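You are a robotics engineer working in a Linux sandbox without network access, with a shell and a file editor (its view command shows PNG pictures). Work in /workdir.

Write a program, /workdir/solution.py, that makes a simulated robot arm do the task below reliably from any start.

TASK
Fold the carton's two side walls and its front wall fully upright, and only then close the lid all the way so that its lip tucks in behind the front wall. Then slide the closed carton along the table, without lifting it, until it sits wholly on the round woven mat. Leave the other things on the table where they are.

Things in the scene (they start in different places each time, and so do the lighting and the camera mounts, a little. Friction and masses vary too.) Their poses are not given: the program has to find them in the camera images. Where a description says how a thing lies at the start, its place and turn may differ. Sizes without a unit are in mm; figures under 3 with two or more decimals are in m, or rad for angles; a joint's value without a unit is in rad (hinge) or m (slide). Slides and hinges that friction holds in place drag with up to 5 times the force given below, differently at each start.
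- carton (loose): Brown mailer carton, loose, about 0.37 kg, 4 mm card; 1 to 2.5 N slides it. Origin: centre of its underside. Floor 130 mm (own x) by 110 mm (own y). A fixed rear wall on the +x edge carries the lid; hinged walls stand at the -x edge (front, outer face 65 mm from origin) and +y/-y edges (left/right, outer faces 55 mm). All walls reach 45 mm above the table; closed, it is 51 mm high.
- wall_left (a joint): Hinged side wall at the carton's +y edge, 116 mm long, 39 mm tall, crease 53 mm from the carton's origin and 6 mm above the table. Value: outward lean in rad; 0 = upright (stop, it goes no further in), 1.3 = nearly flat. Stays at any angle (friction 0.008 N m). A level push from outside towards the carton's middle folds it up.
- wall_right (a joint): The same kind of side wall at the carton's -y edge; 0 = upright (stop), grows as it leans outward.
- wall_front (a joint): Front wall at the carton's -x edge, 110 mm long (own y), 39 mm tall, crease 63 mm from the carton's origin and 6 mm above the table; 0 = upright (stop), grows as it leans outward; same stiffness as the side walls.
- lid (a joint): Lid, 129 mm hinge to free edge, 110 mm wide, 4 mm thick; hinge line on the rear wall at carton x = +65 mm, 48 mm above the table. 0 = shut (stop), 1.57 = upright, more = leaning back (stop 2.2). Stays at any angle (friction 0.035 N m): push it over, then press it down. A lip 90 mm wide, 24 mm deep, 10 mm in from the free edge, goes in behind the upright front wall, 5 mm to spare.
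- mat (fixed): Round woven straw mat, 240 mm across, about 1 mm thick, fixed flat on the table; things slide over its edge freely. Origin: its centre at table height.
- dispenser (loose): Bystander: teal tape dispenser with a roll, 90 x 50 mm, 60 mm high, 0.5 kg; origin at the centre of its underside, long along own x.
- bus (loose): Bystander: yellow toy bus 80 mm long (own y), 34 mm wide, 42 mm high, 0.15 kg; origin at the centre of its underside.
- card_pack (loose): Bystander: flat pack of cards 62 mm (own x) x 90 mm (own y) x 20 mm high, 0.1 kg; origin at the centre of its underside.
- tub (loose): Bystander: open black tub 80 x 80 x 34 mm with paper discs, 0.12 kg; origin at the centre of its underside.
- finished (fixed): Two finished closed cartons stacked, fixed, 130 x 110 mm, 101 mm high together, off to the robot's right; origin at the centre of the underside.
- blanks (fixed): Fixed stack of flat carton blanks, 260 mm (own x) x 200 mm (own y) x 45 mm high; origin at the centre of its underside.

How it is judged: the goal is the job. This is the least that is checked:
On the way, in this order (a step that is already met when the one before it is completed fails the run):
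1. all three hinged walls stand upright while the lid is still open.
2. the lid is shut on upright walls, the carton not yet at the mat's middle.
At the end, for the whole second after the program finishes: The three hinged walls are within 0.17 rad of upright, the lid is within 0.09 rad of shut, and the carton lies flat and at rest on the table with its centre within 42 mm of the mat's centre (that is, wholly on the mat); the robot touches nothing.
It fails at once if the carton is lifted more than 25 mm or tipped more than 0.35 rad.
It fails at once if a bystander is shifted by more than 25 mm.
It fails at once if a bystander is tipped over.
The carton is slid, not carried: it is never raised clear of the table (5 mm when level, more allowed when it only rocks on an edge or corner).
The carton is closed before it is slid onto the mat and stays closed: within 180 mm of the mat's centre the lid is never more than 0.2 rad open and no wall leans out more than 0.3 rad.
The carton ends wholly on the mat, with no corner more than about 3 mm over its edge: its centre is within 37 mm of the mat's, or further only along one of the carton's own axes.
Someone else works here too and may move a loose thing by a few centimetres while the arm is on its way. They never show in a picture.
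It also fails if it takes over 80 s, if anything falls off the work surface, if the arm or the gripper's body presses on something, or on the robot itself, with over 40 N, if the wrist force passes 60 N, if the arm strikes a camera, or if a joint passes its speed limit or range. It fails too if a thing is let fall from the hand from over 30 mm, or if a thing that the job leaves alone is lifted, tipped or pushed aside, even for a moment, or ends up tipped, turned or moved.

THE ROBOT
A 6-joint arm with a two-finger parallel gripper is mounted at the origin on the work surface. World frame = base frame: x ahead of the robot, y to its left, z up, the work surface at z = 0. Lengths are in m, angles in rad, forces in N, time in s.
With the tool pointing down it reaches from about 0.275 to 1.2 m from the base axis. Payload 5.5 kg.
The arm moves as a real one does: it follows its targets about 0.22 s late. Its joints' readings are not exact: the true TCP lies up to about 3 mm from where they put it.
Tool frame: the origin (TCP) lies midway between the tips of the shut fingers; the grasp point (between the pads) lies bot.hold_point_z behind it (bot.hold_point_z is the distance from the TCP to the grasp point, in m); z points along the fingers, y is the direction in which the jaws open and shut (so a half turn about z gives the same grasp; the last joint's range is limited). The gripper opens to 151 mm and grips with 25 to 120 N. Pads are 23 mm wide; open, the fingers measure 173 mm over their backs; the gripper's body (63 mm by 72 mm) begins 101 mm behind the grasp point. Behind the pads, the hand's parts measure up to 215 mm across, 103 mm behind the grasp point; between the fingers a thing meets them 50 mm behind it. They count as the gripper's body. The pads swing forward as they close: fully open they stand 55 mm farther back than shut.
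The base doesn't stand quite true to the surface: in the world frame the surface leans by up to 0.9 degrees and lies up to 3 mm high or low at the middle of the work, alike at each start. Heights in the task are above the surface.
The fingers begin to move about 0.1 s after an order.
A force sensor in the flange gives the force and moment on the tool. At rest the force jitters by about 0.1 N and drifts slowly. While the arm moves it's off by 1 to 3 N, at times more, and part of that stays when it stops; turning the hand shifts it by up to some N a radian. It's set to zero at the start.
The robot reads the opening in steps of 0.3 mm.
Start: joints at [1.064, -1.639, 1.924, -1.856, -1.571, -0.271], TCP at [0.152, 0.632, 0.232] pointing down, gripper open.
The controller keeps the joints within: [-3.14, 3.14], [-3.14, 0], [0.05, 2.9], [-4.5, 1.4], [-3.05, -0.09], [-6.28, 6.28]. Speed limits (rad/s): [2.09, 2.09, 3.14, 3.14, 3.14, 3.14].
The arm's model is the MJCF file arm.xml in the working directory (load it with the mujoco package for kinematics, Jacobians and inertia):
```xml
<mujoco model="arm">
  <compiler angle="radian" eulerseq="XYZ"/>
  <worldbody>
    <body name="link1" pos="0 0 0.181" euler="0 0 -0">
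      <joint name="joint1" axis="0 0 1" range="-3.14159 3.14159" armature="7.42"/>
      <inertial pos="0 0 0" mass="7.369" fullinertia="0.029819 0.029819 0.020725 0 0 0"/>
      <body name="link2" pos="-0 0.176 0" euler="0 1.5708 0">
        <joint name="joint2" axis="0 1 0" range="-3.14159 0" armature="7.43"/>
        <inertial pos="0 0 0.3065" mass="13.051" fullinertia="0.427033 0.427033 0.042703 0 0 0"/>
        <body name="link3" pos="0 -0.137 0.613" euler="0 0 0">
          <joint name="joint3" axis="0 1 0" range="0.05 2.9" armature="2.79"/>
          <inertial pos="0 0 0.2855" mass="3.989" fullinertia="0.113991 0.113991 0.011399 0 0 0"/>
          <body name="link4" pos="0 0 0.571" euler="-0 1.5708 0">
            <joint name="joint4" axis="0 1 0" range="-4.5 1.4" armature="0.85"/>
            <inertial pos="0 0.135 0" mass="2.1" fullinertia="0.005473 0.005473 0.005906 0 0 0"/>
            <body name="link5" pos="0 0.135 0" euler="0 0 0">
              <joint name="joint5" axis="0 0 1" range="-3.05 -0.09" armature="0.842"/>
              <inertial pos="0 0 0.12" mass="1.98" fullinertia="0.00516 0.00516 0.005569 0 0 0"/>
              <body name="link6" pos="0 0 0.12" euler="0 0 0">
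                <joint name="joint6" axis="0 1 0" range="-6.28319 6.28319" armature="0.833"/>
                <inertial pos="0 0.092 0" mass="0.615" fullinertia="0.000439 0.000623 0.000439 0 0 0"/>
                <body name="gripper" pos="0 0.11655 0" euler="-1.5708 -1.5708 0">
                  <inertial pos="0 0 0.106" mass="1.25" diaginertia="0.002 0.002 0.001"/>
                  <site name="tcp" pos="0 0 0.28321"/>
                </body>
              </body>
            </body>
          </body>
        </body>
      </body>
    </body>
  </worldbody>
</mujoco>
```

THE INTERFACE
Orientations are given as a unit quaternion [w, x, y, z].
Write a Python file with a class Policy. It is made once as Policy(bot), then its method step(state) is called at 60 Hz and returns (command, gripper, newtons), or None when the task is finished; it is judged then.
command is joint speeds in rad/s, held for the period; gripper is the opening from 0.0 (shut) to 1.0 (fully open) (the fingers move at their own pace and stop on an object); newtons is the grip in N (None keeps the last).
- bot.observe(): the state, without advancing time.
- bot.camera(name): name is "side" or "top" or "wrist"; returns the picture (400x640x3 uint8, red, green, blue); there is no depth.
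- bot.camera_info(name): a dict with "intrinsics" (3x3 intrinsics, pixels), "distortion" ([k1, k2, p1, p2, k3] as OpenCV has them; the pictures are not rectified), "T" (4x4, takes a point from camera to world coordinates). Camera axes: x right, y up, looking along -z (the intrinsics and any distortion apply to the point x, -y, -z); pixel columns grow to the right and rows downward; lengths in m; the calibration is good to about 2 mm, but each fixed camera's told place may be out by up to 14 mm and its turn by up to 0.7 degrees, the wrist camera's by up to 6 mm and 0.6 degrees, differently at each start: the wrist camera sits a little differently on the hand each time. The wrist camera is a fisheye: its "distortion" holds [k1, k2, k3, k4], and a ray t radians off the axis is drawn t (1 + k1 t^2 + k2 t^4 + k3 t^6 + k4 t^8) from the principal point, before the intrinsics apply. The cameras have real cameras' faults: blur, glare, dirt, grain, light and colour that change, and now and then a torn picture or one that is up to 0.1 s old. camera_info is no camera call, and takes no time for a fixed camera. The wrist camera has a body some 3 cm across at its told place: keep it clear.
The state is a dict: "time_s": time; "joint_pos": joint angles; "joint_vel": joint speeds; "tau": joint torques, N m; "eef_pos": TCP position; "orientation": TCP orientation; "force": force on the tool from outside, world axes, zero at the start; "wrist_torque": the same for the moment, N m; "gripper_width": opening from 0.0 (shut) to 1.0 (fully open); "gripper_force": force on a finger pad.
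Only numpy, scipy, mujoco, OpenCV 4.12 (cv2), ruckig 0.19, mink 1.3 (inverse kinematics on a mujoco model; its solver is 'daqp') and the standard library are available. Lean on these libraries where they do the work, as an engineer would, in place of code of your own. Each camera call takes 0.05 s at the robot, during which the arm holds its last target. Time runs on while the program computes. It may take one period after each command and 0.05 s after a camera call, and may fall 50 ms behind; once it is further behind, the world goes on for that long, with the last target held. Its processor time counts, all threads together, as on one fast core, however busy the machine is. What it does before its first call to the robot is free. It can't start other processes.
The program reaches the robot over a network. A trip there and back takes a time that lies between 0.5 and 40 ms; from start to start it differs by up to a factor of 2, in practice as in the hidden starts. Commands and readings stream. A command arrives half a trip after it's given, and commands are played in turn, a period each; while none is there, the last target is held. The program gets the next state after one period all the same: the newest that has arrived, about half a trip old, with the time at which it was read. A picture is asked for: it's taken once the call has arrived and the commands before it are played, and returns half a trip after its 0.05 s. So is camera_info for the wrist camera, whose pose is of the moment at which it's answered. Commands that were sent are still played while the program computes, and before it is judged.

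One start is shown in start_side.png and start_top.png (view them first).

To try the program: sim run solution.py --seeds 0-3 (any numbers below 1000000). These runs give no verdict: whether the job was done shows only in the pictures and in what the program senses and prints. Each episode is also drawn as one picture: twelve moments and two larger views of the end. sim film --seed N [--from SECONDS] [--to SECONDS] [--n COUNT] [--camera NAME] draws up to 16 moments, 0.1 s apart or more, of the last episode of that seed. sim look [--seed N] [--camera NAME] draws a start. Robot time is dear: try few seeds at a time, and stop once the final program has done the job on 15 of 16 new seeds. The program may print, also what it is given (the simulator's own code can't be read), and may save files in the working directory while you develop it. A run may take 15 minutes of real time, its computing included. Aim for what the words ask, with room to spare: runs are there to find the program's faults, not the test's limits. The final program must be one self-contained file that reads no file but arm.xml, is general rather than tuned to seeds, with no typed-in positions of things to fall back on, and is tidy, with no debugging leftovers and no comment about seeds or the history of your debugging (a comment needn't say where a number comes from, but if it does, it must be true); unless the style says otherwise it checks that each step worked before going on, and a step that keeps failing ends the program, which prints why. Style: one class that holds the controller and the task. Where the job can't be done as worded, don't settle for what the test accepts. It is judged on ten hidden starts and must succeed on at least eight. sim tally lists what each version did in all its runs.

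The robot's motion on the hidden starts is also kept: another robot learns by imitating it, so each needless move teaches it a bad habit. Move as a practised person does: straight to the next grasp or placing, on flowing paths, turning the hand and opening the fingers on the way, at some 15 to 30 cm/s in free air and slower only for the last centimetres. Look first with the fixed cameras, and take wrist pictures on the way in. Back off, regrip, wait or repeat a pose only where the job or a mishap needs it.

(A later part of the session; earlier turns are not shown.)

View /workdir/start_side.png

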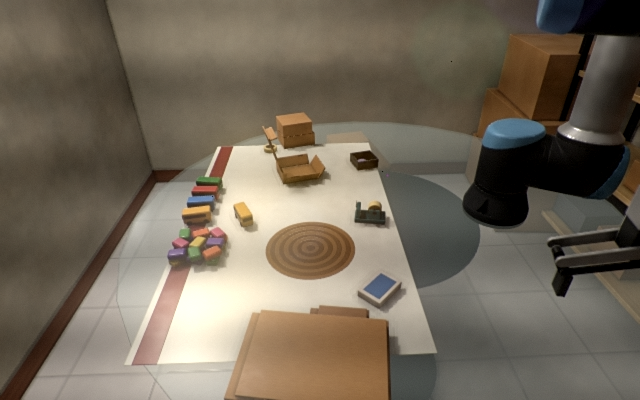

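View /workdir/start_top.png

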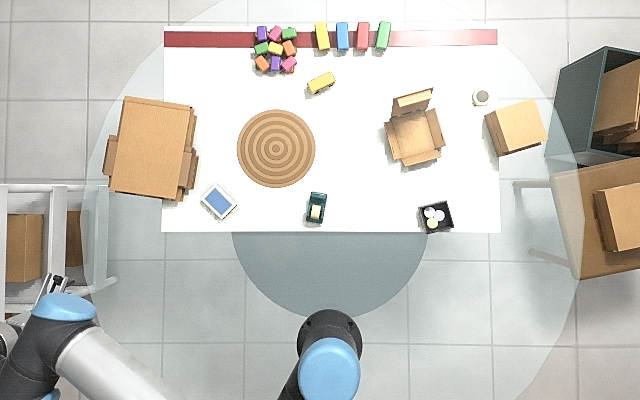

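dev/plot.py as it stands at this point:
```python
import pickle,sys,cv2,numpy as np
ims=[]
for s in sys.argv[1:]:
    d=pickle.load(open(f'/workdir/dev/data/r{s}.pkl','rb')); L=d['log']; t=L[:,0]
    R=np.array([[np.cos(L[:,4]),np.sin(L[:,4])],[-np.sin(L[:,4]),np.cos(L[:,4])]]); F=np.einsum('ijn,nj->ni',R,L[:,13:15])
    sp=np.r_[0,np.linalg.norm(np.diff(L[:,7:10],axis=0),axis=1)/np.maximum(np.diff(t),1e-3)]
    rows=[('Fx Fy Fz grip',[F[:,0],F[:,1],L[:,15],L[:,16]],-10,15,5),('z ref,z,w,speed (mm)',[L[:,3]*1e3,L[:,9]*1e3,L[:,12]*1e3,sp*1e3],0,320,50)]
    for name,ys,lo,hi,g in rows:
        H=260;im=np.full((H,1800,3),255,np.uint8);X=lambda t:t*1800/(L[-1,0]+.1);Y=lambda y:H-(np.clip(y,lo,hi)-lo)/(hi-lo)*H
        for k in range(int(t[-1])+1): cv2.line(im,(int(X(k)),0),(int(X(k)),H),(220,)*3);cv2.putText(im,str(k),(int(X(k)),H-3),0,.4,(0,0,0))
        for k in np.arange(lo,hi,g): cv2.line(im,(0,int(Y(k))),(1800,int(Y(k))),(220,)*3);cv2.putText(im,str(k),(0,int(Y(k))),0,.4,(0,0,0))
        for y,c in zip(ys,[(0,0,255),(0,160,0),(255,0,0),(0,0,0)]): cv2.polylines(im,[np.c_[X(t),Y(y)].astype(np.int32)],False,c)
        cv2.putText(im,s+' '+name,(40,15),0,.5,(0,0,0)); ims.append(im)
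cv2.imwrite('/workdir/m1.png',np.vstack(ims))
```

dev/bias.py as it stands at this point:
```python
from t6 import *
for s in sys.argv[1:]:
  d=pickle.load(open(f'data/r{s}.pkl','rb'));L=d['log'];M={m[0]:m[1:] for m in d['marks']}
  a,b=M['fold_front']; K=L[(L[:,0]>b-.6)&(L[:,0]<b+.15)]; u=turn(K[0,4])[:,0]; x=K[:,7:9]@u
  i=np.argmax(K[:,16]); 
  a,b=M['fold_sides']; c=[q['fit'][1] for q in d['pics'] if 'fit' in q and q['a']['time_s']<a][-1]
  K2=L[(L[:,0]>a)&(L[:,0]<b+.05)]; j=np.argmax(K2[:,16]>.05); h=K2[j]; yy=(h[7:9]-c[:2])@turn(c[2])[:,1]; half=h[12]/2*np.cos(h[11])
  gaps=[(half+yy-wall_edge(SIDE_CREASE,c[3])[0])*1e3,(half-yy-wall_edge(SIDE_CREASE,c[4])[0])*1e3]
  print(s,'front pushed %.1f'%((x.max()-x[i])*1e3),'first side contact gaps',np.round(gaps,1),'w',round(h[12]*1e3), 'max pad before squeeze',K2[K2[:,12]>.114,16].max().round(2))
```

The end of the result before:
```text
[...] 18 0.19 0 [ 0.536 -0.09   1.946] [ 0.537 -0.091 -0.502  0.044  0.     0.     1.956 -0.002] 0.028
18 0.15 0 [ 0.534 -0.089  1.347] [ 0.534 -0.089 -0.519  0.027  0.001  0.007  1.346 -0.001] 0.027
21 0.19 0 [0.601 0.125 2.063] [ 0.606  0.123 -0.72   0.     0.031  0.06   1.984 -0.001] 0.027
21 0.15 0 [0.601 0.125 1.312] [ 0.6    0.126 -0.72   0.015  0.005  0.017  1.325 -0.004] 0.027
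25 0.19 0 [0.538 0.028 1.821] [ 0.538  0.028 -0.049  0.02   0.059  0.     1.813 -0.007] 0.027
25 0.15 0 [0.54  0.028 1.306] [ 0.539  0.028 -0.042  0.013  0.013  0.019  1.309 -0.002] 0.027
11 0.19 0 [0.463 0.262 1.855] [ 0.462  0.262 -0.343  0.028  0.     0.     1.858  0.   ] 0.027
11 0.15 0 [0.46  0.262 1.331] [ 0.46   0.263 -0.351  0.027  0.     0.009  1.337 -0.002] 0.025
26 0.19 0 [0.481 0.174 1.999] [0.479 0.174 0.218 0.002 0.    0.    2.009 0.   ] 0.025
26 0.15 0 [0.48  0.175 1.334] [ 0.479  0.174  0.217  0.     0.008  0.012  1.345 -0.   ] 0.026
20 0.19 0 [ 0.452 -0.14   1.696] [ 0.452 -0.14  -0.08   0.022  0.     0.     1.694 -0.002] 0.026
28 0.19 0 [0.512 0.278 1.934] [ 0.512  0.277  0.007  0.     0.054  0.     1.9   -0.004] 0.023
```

```bash
cd /workdir; sed -n '20,75p;385,800p' solution.py; awk 'length>101{print FILENAME": "FNR": "length}' solution.py
```

```bash
cd /workdir; python dev/plot.py 20 26; python dev/bias.py 2>/dev/null; cd dev; python bias.py 11 20 26 18 25
```

View /workdir/m1.png

```text
cv2.setNumThreads(1)

# Robot
DT = 1 / 60
FULL_OPENING = 0.151
PAD_HALF_WIDTH = 0.0115
FINGER_THICKNESS = 0.011
FINGER_LINK = 0.080
GRIP_FORCE = 25.0
ARM_LEAD = 0.09         # s; cancels part of the arm's lag, so that arm and fingers move in step
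SMOOTHING_STEPS = 18    # length of the filter that rounds the path's corners
TURN_RATE, ROLL_RATE, OPENING_RATE = 1.2, 0.6, 0.13
PICTURE_TIME = 0.05
FINGER_SHIFTS = np.array(list(product(range(-20, 21), repeat=2)))   # pixels

# Carton and mat
X, Y, YAW, LEFT, RIGHT, FRONT, LID, Z = range(8)
HALF_LENGTH, HALF_WIDTH, CLOSED_HEIGHT = 0.065, 0.055, 0.051
SIDE_CREASE, FRONT_CREASE, CREASE_HEIGHT = 0.053, 0.063, 0.006
WALL_HEIGHT, HALF_CARD = 0.039, 0.002
HINGE_HEIGHT, LID_LENGTH = 0.048, 0.129
MAT_RADIUS = 0.120
OPEN_LIDS = np.arange(1.5, 2.21, 0.05)      # lid angles to try before the lid is pushed
PUSHED_LIDS = np.arange(0.9, 2.11, 0.08)    # and while it is
# The plates as boxes about their hinges: floor, rear, left, right, front, lid, lip.
PLATES = np.array([[[-65, -55, 0], [65, 55, 5]], [[61, -55, 0], [65, 55, 45]],
                   [[-58, -2, 0], [58, 2, 39]], [[-58, -2, 0], [58, 2, 39]],
                   [[-2, -55, 0], [2, 55, 39]], [[-129, -55, -2], [0, 55, 2]],
                   [[-121, -45, -26], [-117, 45, -2]]]) / 1000
HINGES = np.array([[0, 0, 0], [0, 0, 0], [0, 53, 6], [0, -53, 6], [-63, 0, 6],
                   [65, 0, 48], [65, 0, 48]]) / 1000
BOX = np.array([[i & 1, i >> 1 & 1, i >> 2] for i in range(8)])
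BOX_EDGES = np.array([(i, i | b) for i in range(8) for b in (1, 2, 4) if not i & b])
CORNERS = PLATES[:, None, 0] + BOX * (PLATES[:, 1] - PLATES[:, 0])[:, None]

# Task
GAP = 0.007             # room left between a finger and the wall it comes down beside
HOLD_HEIGHT = 0.030     # fingertip height when the pads lie on upright walls
PUSH_OPENING = 0.060    # two fingers this far apart push without turning the carton
LOOSE_OPENING = 0.111   # just clear of the upright side walls
WIDE_OPENING = 0.132    # for coming down around the closed carton and leaving it
OVER_LID = 0.200        # fingertip height that clears the upright lid
LID_LEVER = (0.104, 0.115)  # hinge to fingertips with the lid shut, and upright
STIFF_LID = 0.42        # pad force above which pushing the lid may drag the carton along
UPRIGHT = 0.12          # largest lean in a picture that passes as upright
MAT_KEEP_OFF = 0.190    # the open carton is kept this far from the mat's centre
MIN_RIM = 0.12          # least share of the mat's rim from which to take its centre
ATTEMPTS = 3


# ---------------------------------------------------------------------------------------- geometry

def rot(axis, angle):
    return cv2.Rodrigues(np.eye(3)[axis] * angle)[0]


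def find_clutter(view, carton, mat, close_up):
    """Table points taken up by anything dark or coloured other than the carton and the mat.
    A close-up needs stronger contrast to count, because the hand throws deep shadows."""
    shrink, tint, darkness = (3, 0.12, 0.2) if close_up else (1, 0.06, 0.45)
    rgb, warm, valid = (a[::shrink, ::shrink] for a in (view.rgb, view.warm, view.valid))
    per_metre = np.linalg.norm(np.cross(view.M[0], view.M[2])) / view.pos[2] / shrink
    image = np.clip(200 * rgb, 0, 255).astype(np.uint8)
    bare = np.where(warm[..., None] > 0.06, np.uint8(200), image)
    table = cv2.medianBlur(bare, 2 * int(0.1 * per_metre) + 1)
    red, green, blue = cv2.split((image + np.float32(8)) / (table + np.float32(8)))
    cool = np.maximum(green, blue) - red > tint * (green + red)
    dark = np.maximum(np.maximum(red, green), blue) < darkness
    free = valid & (1 - grow(fill_hulls(project(view, carton_corners(carton)) / shrink, warm.shape),
                             0.01 * per_metre))

    def patches(mask):
        return cv2.morphologyEx(mask & free, cv2.MORPH_OPEN, np.ones((3, 3)))

    # The card pack's white border does not show against the table, so its blue face is grown.
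    pack = grow(patches(cool & (blue > 1.12 * green)), 0.01 * per_metre + 0.5)
    taken = patches(cool | dark | (warm > 0.13)) | pack
    rims = taken - cv2.erode(taken, np.ones((3, 3)))
    points = on_plane(view, shrink * np.argwhere(rims)[:, ::-1], 0.015)
    points = points[np.linalg.norm(points - mat, axis=1) > MAT_RADIUS + 0.02]
    return 0.004 * np.unique(np.round(points / 0.004), axis=0)


# ------------------------------------------------------------------------------------------ policy

class Policy:
    """The task is a generator that moves an aim pose; step() makes the arm follow it smoothly."""

    def __init__(self, bot):
        self.bot = bot
        model = mujoco.MjModel.from_xml_path("arm.xml")
        self.target = mink.Configuration(model)
        self.measured = mink.Configuration(model)
        self.ik_task = mink.FrameTask("tcp", "site", position_cost=1.0, orientation_cost=1.0)
        speeds = {f"joint{i + 1}": 0.85 * v for i, v in enumerate([2.09] * 2 + [3.14] * 4)}
        self.ik_limits = [mink.ConfigurationLimit(model), mink.VelocityLimit(model, speeds)]
        self.window = np.hanning(SMOOTHING_STEPS + 2)[1:-1]
        self.window /= self.window.sum()
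        self.script = self.task()
        self.state = self.aim = self.smooth = self.trail = None
        self.squeeze = 0.0      # how far the fingers are ordered past the aimed opening
        self.lens = self.told_mount = self.votes = self.mount = None
        self.carton = self.mat = None
        self.rim_seen = MIN_RIM
        self.top_clutter = None  # relative to the mat, which takes out the top camera's offset
        self.wrist_clutter = np.empty((0, 2))

    # ---- controller

    def step(self, state):
        self.state = state
        if self.aim is None:
            self.target.update(np.array(state["joint_pos"]))
            self.halt(self.hand())
        try:
            next(self.script)
        except StopIteration:
            return None
        except RuntimeError as reason:
            print(f"Stopped: {reason}")
            return None
        self.trail.append(self.aim)
        smooth = self.window @ np.array(self.trail)
        pose = smooth + (smooth - self.smooth) * ARM_LEAD / DT
        self.smooth = smooth
        R = rot(2, pose[3]) @ rot(0, pose[4]) @ np.diag([-1.0, 1.0, -1.0])
        tcp = pose[:3] + R[:, 2] * retreat(min(pose[5], FULL_OPENING))
        self.ik_task.set_target(mink.SE3.from_rotation_and_translation(mink.SO3.from_matrix(R), tcp))
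        speeds = mink.solve_ik(self.target, [self.ik_task], DT, "daqp", 1e-6, limits=self.ik_limits)
        self.target.integrate_inplace(speeds, DT)
        return speeds, min((smooth[5] - self.squeeze) / FULL_OPENING, 1.0), GRIP_FORCE

    def hand(self):
        """The measured hand pose."""
        R = Rotation.from_quat(self.state["orientation"], scalar_first=True).as_matrix()
        opening = self.state["gripper_width"] * FULL_OPENING
        return np.r_[self.state["eef_pos"] - R[:, 2] * retreat(opening),
                     np.arctan2(-R[1, 0], -R[0, 0]), np.arcsin(R[2, 1]), opening]

    def pad_force(self):
        return self.state["gripper_force"]

    def halt(self, pose):
        """Drop the motion that is still in the filter and stay at this pose."""
        self.aim = self.smooth = pose
        self.trail = deque([pose] * SMOOTHING_STEPS, SMOOTHING_STEPS)

    def move(self, goal, speed, until=None):
        """Run the aim straight to the goal; returns True if `until` ended the move early."""
        change = goal - self.aim
        change[3] = wrap(change[3])
        seconds = max(np.linalg.norm(change[:3]) / speed,
                      *np.abs(change[3:]) / [TURN_RATE, ROLL_RATE, OPENING_RATE])
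        steps = max(1, round(seconds / DT))
        for _ in range(steps):
            self.aim = self.aim + change / steps
            yield
            if until and until():
                return True
        return False

    def wait(self, seconds, until=None):
        for _ in range(round(seconds / DT)):
            yield
            if until and until():
                return True
        return False

    def at(self, x, y, z, opening, roll=0.0):
        """A hand pose given in the carton's frame."""
        c = self.carton
        return np.r_[c[:2] + turn(c[YAW]) @ [x, y], z, c[YAW], roll, opening]

    # ---- sensing

    def tool_pose(self, joints):
        self.measured.update(np.array(joints))
        return self.measured.get_transform_frame_to_world("tcp", "site").as_matrix()

    def survey(self):
        """Find everything with the fixed cameras and take a first picture of the fingertips."""
        info = self.bot.camera_info("wrist")
        self.lens = make_lens(info, fisheye=True)
        self.told_mount = np.linalg.inv(self.tool_pose(self.state["joint_pos"])) @ info["T"]
        self.votes = finger_votes(self.bot.camera("wrist"), self.lens, self.told_mount)
        for _ in range(2 * ATTEMPTS):
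            views = []
            for name in ("top", "side"):
                info = self.bot.camera_info(name)
                views.append(make_view(self.bot.camera(name), make_lens(info, fisheye=False),
                                       np.array(info["T"])))
            found = find_carton_and_mat(*views)
            if found:
                self.carton, self.mat = found
                self.top_clutter = find_clutter(views[0], *found, close_up=False) - self.mat
                return
        raise RuntimeError("the carton and the mat were not found in the fixed cameras' pictures")

    def wrist_view(self):
        before = self.state
        picture = self.bot.camera("wrist")
        after = self.state = self.bot.observe()
        share = np.interp(after["time_s"] - PICTURE_TIME, [before["time_s"], after["time_s"]], [0, 1])
        joints = (1 - share) * np.array(before["joint_pos"]) + share * np.array(after["joint_pos"])
        if self.mount is None:
            # Seen before a second background, the fingertips stand out from whatever lies behind.
            votes = self.votes + finger_votes(picture, self.lens, self.told_mount)
            self.mount = calibrate_mount(votes, self.lens, self.told_mount)
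        on_hand = place_camera(self.lens, self.mount)
        parts = hand_parts(before["gripper_width"] * FULL_OPENING)
        hidden = grow(fill_hulls([project(on_hand, p) for p in parts], self.lens.valid.shape), 6)
        return make_view(picture, self.lens, self.tool_pose(joints) @ self.mount, hidden)

    def look(self, wall_spread=0.15, lids=None):
        """Update the carton from a wrist picture; returns the view, or None if none would fit."""
        spread = np.array([0.03, 0.03, 0.3, *[wall_spread] * 3, 0.05, 0.012])
        for _ in range(ATTEMPTS):
            view = self.wrist_view()
            tries = [match_carton(view, np.r_[self.carton[:LID], lid, 0], 75)
                     for lid in (self.carton[[LID]] if lids is None else lids[1::4])]
            guess, _ = max(tries, key=lambda m: m[1])
            if lids is not None:
                guess = scan_lid(view, guess, lids)
            carton, match = fit_carton(view, guess, spread, (16, 10, 5, 5))
            if match > 0.6:
                carton[LEFT:Z] = np.maximum(carton[LEFT:Z], 0)
                self.carton = carton
                return view
            yield from self.wait(0.05)
        return None

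    def look_for_mat(self, view):
        """Take the mat's centre from this view if it shows more of the rim than any before."""
        centre, rim_seen = fit_mat(view, self.mat, (40, 15, 5))
        better = rim_seen > self.rim_seen and np.linalg.norm(centre - self.mat) < 0.045
        if better:
            self.mat, self.rim_seen = centre, rim_seen
        return better

    def clutter_near(self, point, radius):
        points = np.vstack([self.top_clutter + self.mat, self.wrist_clutter])
        return points[np.linalg.norm(points - point, axis=1) < radius]

    # ---- task

    def task(self):
        self.survey()
        yield from self.move(self.at(-0.04, 0, 0.23, FULL_OPENING), 0.3)
        yield from self.fold_walls()
        yield from self.push_lid_over()
        yield from self.press_lid()
        yield from self.take_hold()
        try:
            yield from self.slide_to_mat()
        except RuntimeError:
            yield from self.let_go()
            raise
        yield from self.let_go()

    def fold_walls(self):
        """Ends above the lid, from where a picture shows whether all three walls stand."""
        for _ in range(ATTEMPTS):
            yield from self.come_down()
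            yield from self.fold_sides()
            yield from self.make_room_in_front()
            yield from self.fold_front()
            yield from self.move(self.at(-0.02, 0, OVER_LID, PUSH_OPENING), 0.25)
            yield from self.move(self.at(0.085, 0, OVER_LID, PUSH_OPENING), 0.17)
            lid = self.carton[LID]
            view = yield from self.look(lids=OPEN_LIDS)
            # Where the cameras differ, coming down further back is the safe choice.
            self.carton[LID] = max(self.carton[LID], lid)
            if view and self.carton[LEFT:LID].max() < UPRIGHT:
                self.look_for_mat(view)
                return
            yield from self.move(self.at(-0.04, 0, 0.23, FULL_OPENING), 0.2)
        raise RuntimeError("the walls would not stand upright")

    def side_landing(self, above=0.0):
        """The open hand cannot span both leaning walls, so it rolls: one finger lands beside the
        wall on the mat's side while the other stays above the opposite wall."""
        c = self.carton
        s = np.sign((self.mat - c[:2]) @ turn(c[YAW])[:, 1])
        reach, height = wall_edge(SIDE_CREASE, c[LEFT if s > 0 else RIGHT])
        low, high = max(height - 0.016, 0.008), CREASE_HEIGHT + WALL_HEIGHT + GAP
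        roll = np.arcsin((high - low) / FULL_OPENING)
        y = reach + GAP - FULL_OPENING / 2 * np.cos(roll)
        clutter = self.clutter_near(c[:2], 0.2)

        def room(x):
            half = [PAD_HALF_WIDTH, wall_edge(SIDE_CREASE, c[LEFT:FRONT].max())[0] + 0.022]
            return min(clearance(clutter, self.at(x, 0, 0, 0)[:2], c[YAW], half), 0.01)

        x = max((-0.02, -0.012, -0.03, -0.04), key=room)
        return s, x, self.at(x, s * y, (low + high) / 2 + above, FULL_OPENING, -s * roll)

    def come_down(self):
        """Descend towards the side walls, following the carton until it is seen to lie still."""
        hover = self.aim.copy()
        hover[2] = 0.18
        yield from self.move(hover, 0.15)
        for i, above in enumerate([0.09, 0.04] + [0.04] * 2 * ATTEMPTS):
            last = self.carton
            view = yield from self.look()
            if view:
                self.look_for_mat(view)
                if i < 2:
                    self.wrist_clutter = find_clutter(view, self.carton, self.mat, close_up=True)
                change = np.abs(self.carton - last)
                if i >= 2 and change[:2].max() < 0.004 and change[YAW] < 0.03:
                    return
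                yield from self.move(self.side_landing(above)[2], 0.13)
            if i >= 2 or not view:
                yield from self.wait(0.15)
        raise RuntimeError("the wrist camera did not get a steady sight of the carton")

    def fold_sides(self):
        """Sweep the first wall in until the other finger fits beside its wall, then squeeze."""
        s, x, landing = self.side_landing()
        reach, height = wall_edge(SIDE_CREASE, self.carton[RIGHT if s > 0 else LEFT])
        y = -s * (reach + GAP - FULL_OPENING / 2)
        near, high = HOLD_HEIGHT + 0.003, CREASE_HEIGHT + WALL_HEIGHT + GAP

        def fingers_at(first, second):
            return self.at(x, y, (first + second) / 2, FULL_OPENING,
                           s * np.arcsin((first - second) / FULL_OPENING))

        yield from self.move(landing, 0.1)
        yield from self.wait(0.05)
        yield from self.move(fingers_at(near, high), 0.06)
        yield from self.move(fingers_at(near, max(height - 0.016, 0.008)), 0.05)
        yield from self.move(self.at(x, 0, HOLD_HEIGHT, LOOSE_OPENING), 0.04)
        yield from self.wait(0.3)
        yield from self.grip()
        self.carton[[LEFT, RIGHT]] = 0

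    def grip(self):
        self.squeeze = 0.007
        held = yield from self.wait(1.0, until=lambda: self.pad_force() > 0.6 * GRIP_FORCE)
        if not held or abs(self.hand()[5] - 2 * HALF_WIDTH) > 0.006:
            raise RuntimeError("the fingers did not close on the carton's upright side walls")

    def drag(self, shift):
        """Slide the gripped carton a short way."""
        self.carton[:2] += shift
        yield from self.move(self.aim + np.r_[shift, 0, 0, 0, 0], 0.08)
        yield from self.wait(0.25)

    def make_room_in_front(self):
        """If something stands where the fingers must land, slide the held carton away from it."""
        c = self.carton
        clutter = self.clutter_near(c[:2], 0.25)
        landing = [-wall_edge(FRONT_CREASE, c[FRONT])[0] - GAP - PAD_HALF_WIDTH, 0]
        fingers = [PAD_HALF_WIDTH, PUSH_OPENING / 2 + FINGER_THICKNESS]

        def cost(shift):
            centre = c[:2] + shift
            room = min(clearance(clutter, centre + turn(c[YAW]) @ landing, c[YAW], fingers),
                       clearance(clutter, centre, c[YAW], [HALF_LENGTH, HALF_WIDTH + 0.02]))
            too_near = max(MAT_KEEP_OFF - np.linalg.norm(centre - self.mat), 0)
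            return np.linalg.norm(shift) + 10 * max(0.01 - room, 0) + 100 * too_near

        shift = min((turn(c[YAW]) @ [dx, dy] for dx in np.linspace(0, 0.04, 5)
                     for dy in np.linspace(-0.03, 0.03, 7)), key=cost)
        if np.linalg.norm(shift) > 0.005:
            yield from self.drag(shift)

    def fold_front(self):
        """Hop over the front wall and push it up until the carton itself gives way a little."""
        reach, height = wall_edge(FRONT_CREASE, self.carton[FRONT])
        outside = -reach - GAP - PAD_HALF_WIDTH
        upright = -HALF_LENGTH - PAD_HALF_WIDTH
        overshoot = 0.004
        self.squeeze = 0.0
        yield from self.move(self.aim + [0, 0, 0, 0, 0, 0.012], 0.1)
        yield from self.move(self.at(-0.04, 0, 0.062, self.aim[5]), 0.15)
        yield from self.move(self.at(outside, 0, 0.062, PUSH_OPENING), 0.15)
        yield from self.move(self.at(outside, 0, max(height - 0.016, 0.008), PUSH_OPENING), 0.1)
        yield from self.wait(0.05)
        yield from self.move(self.at(upright + overshoot, 0, HOLD_HEIGHT + 0.004, PUSH_OPENING), 0.06)
        yield from self.wait(0.2)
        self.carton[:2] = self.at(overshoot, 0, 0, 0)[:2]
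        self.carton[FRONT] = 0
        yield from self.move(self.at(upright - 0.008, 0, 0.06, PUSH_OPENING), 0.15)

    def on_lid(self, angle):
        """The hand pose whose leading fingertip edges touch the lid's back at this angle. They creep
        towards the hinge as the lid shuts, so that their friction holds the carton on the table."""
        lever = np.interp(angle, [0, np.pi / 2], LID_LEVER)
        x = HALF_LENGTH - lever * np.cos(angle) + HALF_CARD * np.sin(angle)
        z = HINGE_HEIGHT + lever * np.sin(angle) + HALF_CARD * np.cos(angle)
        return self.at(x + PAD_HALF_WIDTH, 0, z, PUSH_OPENING)

    def behind_lid(self):
        lean = max(self.carton[LID], np.pi / 2)
        x = HALF_LENGTH - LID_LENGTH * np.cos(lean) + PAD_HALF_WIDTH + 0.02
        return self.at(x, 0, HINGE_HEIGHT + LID_LENGTH * np.sin(lean) - 0.015, PUSH_OPENING)

    def push_lid_over(self):
        """Come down behind the lid and carry it past upright. A stiff lid can drag the carton along
        instead of turning; then push afresh from where the carton has got to."""
        above = self.behind_lid()
        above[2] = OVER_LID
        yield from self.move(above, 0.17)
        for _ in range(ATTEMPTS + 1):
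            yield from self.move(self.behind_lid(), 0.15)
            for angle in np.linspace(np.pi / 2, 0.9, 6):
                yield from self.move(self.on_lid(angle), 0.18)
            if self.pad_force() < STIFF_LID:
                return
            before = self.carton
            yield from self.look(wall_spread=0.03, lids=PUSHED_LIDS)
            if np.linalg.norm(self.carton[:2] - before[:2]) < 0.022:
                self.carton = before
                return
            self.halt(self.hand())
            yield from self.wait(0.3)
            if not (yield from self.look(wall_spread=0.03, lids=PUSHED_LIDS)):
                raise RuntimeError("the carton slid under the lid's push and was lost from sight")
            ahead = self.at(-0.02, 0, 0, 0)[:2]
            if clearance(self.clutter_near(ahead, 0.15), ahead, self.carton[YAW],
                         [HALF_LENGTH, HALF_WIDTH]) < 0:
                raise RuntimeError("pushing the stiff lid would drag the carton into something")
        raise RuntimeError("the carton slides instead of its lid turning")

    def press_lid(self):
        """Follow the lid down its arc, then creep until the pads feel it stop."""
        for angle in np.linspace(0.8, 0.06, 9):
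            if (yield from self.move(self.on_lid(angle), 0.16 if angle > 0.25 else 0.06,
                                     until=lambda: self.pad_force() > 8)):
                self.halt(self.hand())
                raise RuntimeError("the lid met something before it was shut")

        def home():
            return self.pad_force() > (2 if self.hand()[2] < CLOSED_HEIGHT + 0.005 else 8)

        pressed = yield from self.move(self.on_lid(-0.08), 0.008, until=home)
        height = self.hand()[2]
        self.halt(np.r_[self.aim[:2], height, self.aim[3:]])
        if not pressed or abs(height - CLOSED_HEIGHT) > 0.006:
            raise RuntimeError("the lid did not go home")
        self.carton[LID] = 0

    def take_hold(self):
        """Lift off the lid and close the fingers loosely around the side walls. Held so, the carton
        is pushed by one pad and can be neither lifted nor pressed into the table."""
        yield from self.move(self.aim + [0, 0, 0.015, 0, 0, 0.01], 0.1)
        yield from self.move(self.at(-0.01, 0, 0.07, WIDE_OPENING), 0.1)
        yield from self.move(self.at(0, 0, 0.066, WIDE_OPENING), 0.08)
        yield from self.look(wall_spread=0.03)
        yield from self.move(self.at(0, 0, HOLD_HEIGHT + 0.002, WIDE_OPENING), 0.12)
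        yield from self.move(self.at(0, 0, HOLD_HEIGHT, LOOSE_OPENING), 0.1)

    def plan_slide(self):
        """Carton poses (x, y, yaw) to the mat that keep clear of the clutter, with the jaws turned
        far enough into the direction of travel for one pad to push."""
        start, yaw = self.carton[:2], self.carton[YAW]
        way = self.mat - start
        length = np.linalg.norm(way)
        heading = np.arctan2(way[1], way[0])
        skew = wrap(2 * (heading - np.pi / 2 - yaw)) / 2
        clutter = self.clutter_near(start + way / 2, length / 2 + 0.17)
        share = np.linspace(0, 1, 17)
        turned = np.minimum(share * length / 0.08, 1)

        def path(bow, slack):
            aside = bow * np.sin(np.pi * share ** 0.7)
            return np.c_[start + np.c_[share * length, aside] @ turn(heading).T,
                         yaw + turned * (skew - np.clip(skew, -slack, slack))]

        def cost(option):
            half = [HALF_LENGTH, HALF_WIDTH + FINGER_THICKNESS]
solution.py: 531: 102
solution.py: 708: 102
```

```text
11 front pushed 4.7 first side contact gaps [ 3.2 -1.1] w 151 max pad before squeeze 1.28
20 front pushed 5.2 first side contact gaps [-2.8  2.9] w 151 max pad before squeeze 0.55
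26 front pushed 2.8 first side contact gaps [ 5.5 -0.3] w 148 max pad before squeeze 0.44
18 front pushed 3.8 first side contact gaps [-0.6  2.7] w 143 max pad before squeeze 0.45
25 front pushed 3.0 first side contact gaps [ 4.4 -0.9] w 151 max pad before squeeze 0.44
```

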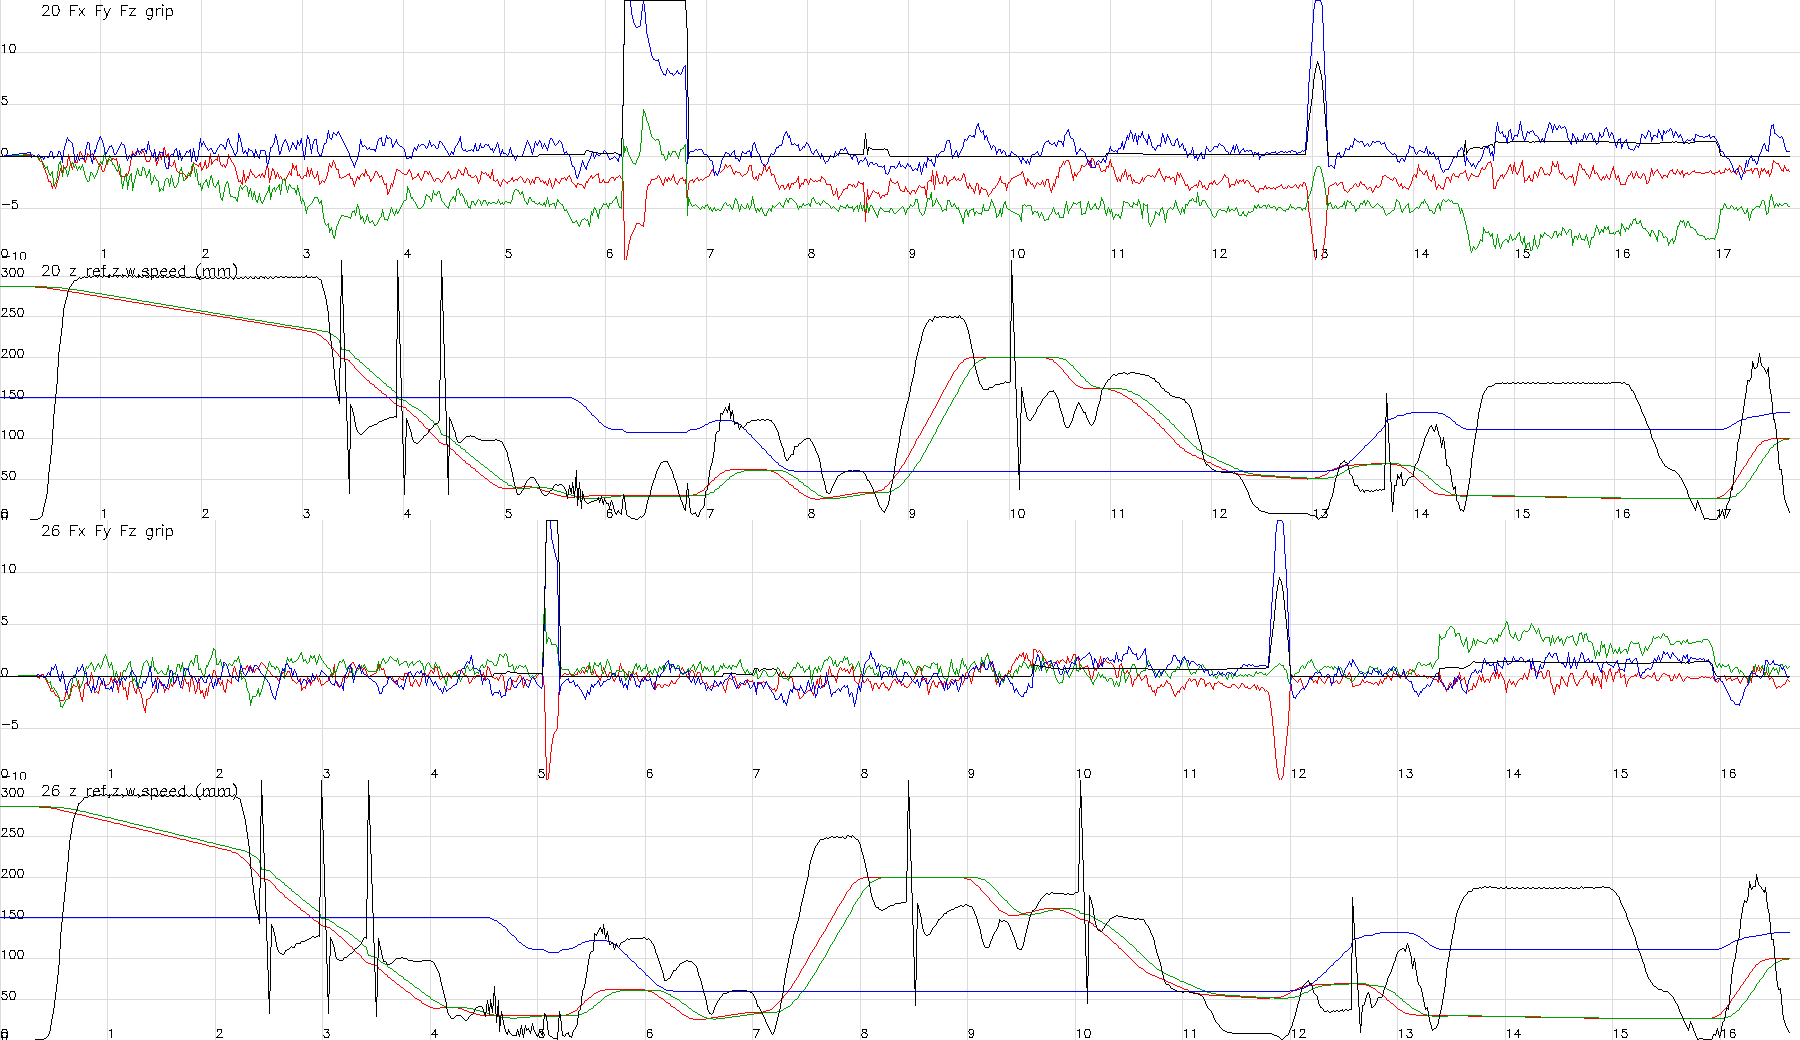

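```bash
cd /workdir; python - <<'E'
t=open('solution.py').read()
def rep(a,b):
    global t
    assert t.count(a)==1,(t.count(a),a); t=t.replace(a,b)
def between(a,b,new):
    global t
    i=t.index(a); j=t.index(b,i) if b else len(t); t=t[:i]+new+t[j:]
between("    def side_landing","    def come_down",'''    def side_path(self):
        """Hand poses that bring one finger down beside each side wall. If the open hand cannot span
        both, it rolls: one finger lands beside the wall on the mat's side and sweeps it in, until
        the other, still above the opposite wall, can come down too."""
        c = self.carton
        s = np.sign((self.mat - c[:2]) @ turn(c[YAW])[:, 1])
        reach, height = wall_edge(SIDE_CREASE, c[[LEFT, RIGHT] if s > 0 else [RIGHT, LEFT]])
        low = np.maximum(height - 0.016, 0.008)
        high, swept = CREASE_HEIGHT + WALL_HEIGHT + GAP, HOLD_HEIGHT + 0.003
        aside = reach + GAP - FULL_OPENING / 2
        clutter = self.clutter_near(c[:2], 0.2)

        def room(x):
            half = [PAD_HALF_WIDTH, reach.max() + GAP + FINGER_THICKNESS + 0.004]
            return min(clearance(clutter, self.at(x, 0, 0, 0)[:2], c[YAW], half), 0.01)

        x = max((-0.02, -0.012, -0.03, -0.04), key=room)

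        def pose(y, first_height, second_height):
            roll = np.arcsin((first_height - second_height) / FULL_OPENING)
            return self.at(x, s * y, (first_height + second_height) / 2, FULL_OPENING, s * roll)

        if aside.sum() <= 0:
            path = [pose((aside[0] - aside[1]) / 2, low.min(), low.min())]
        else:
            path = [pose(aside[0] + 0.002, low[0], high), pose(-aside[1], swept, high),
                    pose(-aside[1], swept, low[1])]
        return path + [self.at(x, 0, HOLD_HEIGHT, LOOSE_OPENING)]

''')
rep("""                yield from self.move(self.side_landing(above)[2], 0.13)
""","""                goal = self.side_path()[0]
                goal[2] = height
                yield from self.move(goal, 0.13)
""")
rep("for i, above in enumerate([0.09, 0.04] + [0.04] * 2 * ATTEMPTS):","for i, height in enumerate([0.128, 0.078] + [0.078] * 2 * ATTEMPTS):")
between("    def fold_sides","        yield from self.wait(0.3)\n        yield from self.grip()",'''    def fold_sides(self):
        """Get the fingers around the side walls and squeeze them upright."""
        landing, *rest = self.side_path()
        yield from self.move(landing, 0.1)
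        yield from self.wait(0.05)
        for pose in rest:
            yield from self.move(pose, 0.055)
''')
rep("""        share = np.interp(after["time_s"] - PICTURE_TIME, [before["time_s"], after["time_s"]], [0, 1])
""","""        times = before["time_s"], after["time_s"]
        share = np.interp(times[1] - PICTURE_TIME, times, [0, 1])
""")
rep('''        """The hand pose whose leading fingertip edges touch the lid's back at this angle. They creep
        towards the hinge as the lid shuts, so that their friction holds the carton on the table."""''','''        """The hand pose whose leading fingertip edges touch the lid's back at this angle. They
        creep towards the hinge as the lid shuts, so that their friction holds the carton down."""''')
rep("is pushed by one pad and can be neither lifted nor pressed into the table.","is pushed along by one pad and cannot be carried.")
rep("self.move(self.at(upright + overshoot, 0, HOLD_HEIGHT + 0.004, PUSH_OPENING), 0.06)","self.move(self.at(upright + overshoot, 0, HOLD_HEIGHT + 0.004, PUSH_OPENING),\n                             0.06)")
open('solution.py','w').write(t)
E
awk 'length>101{print FILENAME": "FNR": "length}' solution.py; sim run solution.py --seeds 100-103
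```

```text
seed 100: ran (17.85 s, 0.06 s of it while the program computed)
  peaks (forces smoothed over 0.04 s; joint_speed as a share of its limit): {'wrist_N': 13.32, 'joint_speed': 0.39}
seed 101: ran (19.42 s, 0.07 s of it while the program computed)
  peaks (forces smoothed over 0.04 s; joint_speed as a share of its limit): {'wrist_N': 15.83, 'joint_speed': 0.44}
seed 102: ran (17.95 s, 0.07 s of it while the program computed)
  peaks (forces smoothed over 0.04 s; joint_speed as a share of its limit): {'wrist_N': 18.71, 'joint_speed': 0.56}; upsets: ['carton was moved 26 mm at 1.8 s']
seed 103: ran (19.75 s, 0.11 s of it while the program computed)
  peaks (forces smoothed over 0.04 s; joint_speed as a share of its limit): {'wrist_N': 15.42, 'joint_speed': 0.46}; upsets: ['carton was moved 18 mm at 3.3 s']
seed 100 drawn, picture: /workdir/pics/film_43_100.png
seed 101 drawn, picture: /workdir/pics/film_43_101.png
seed 102 drawn, picture: /workdir/pics/film_43_102.png
seed 103 drawn, picture: /workdir/pics/film_43_103.png
4 run
```

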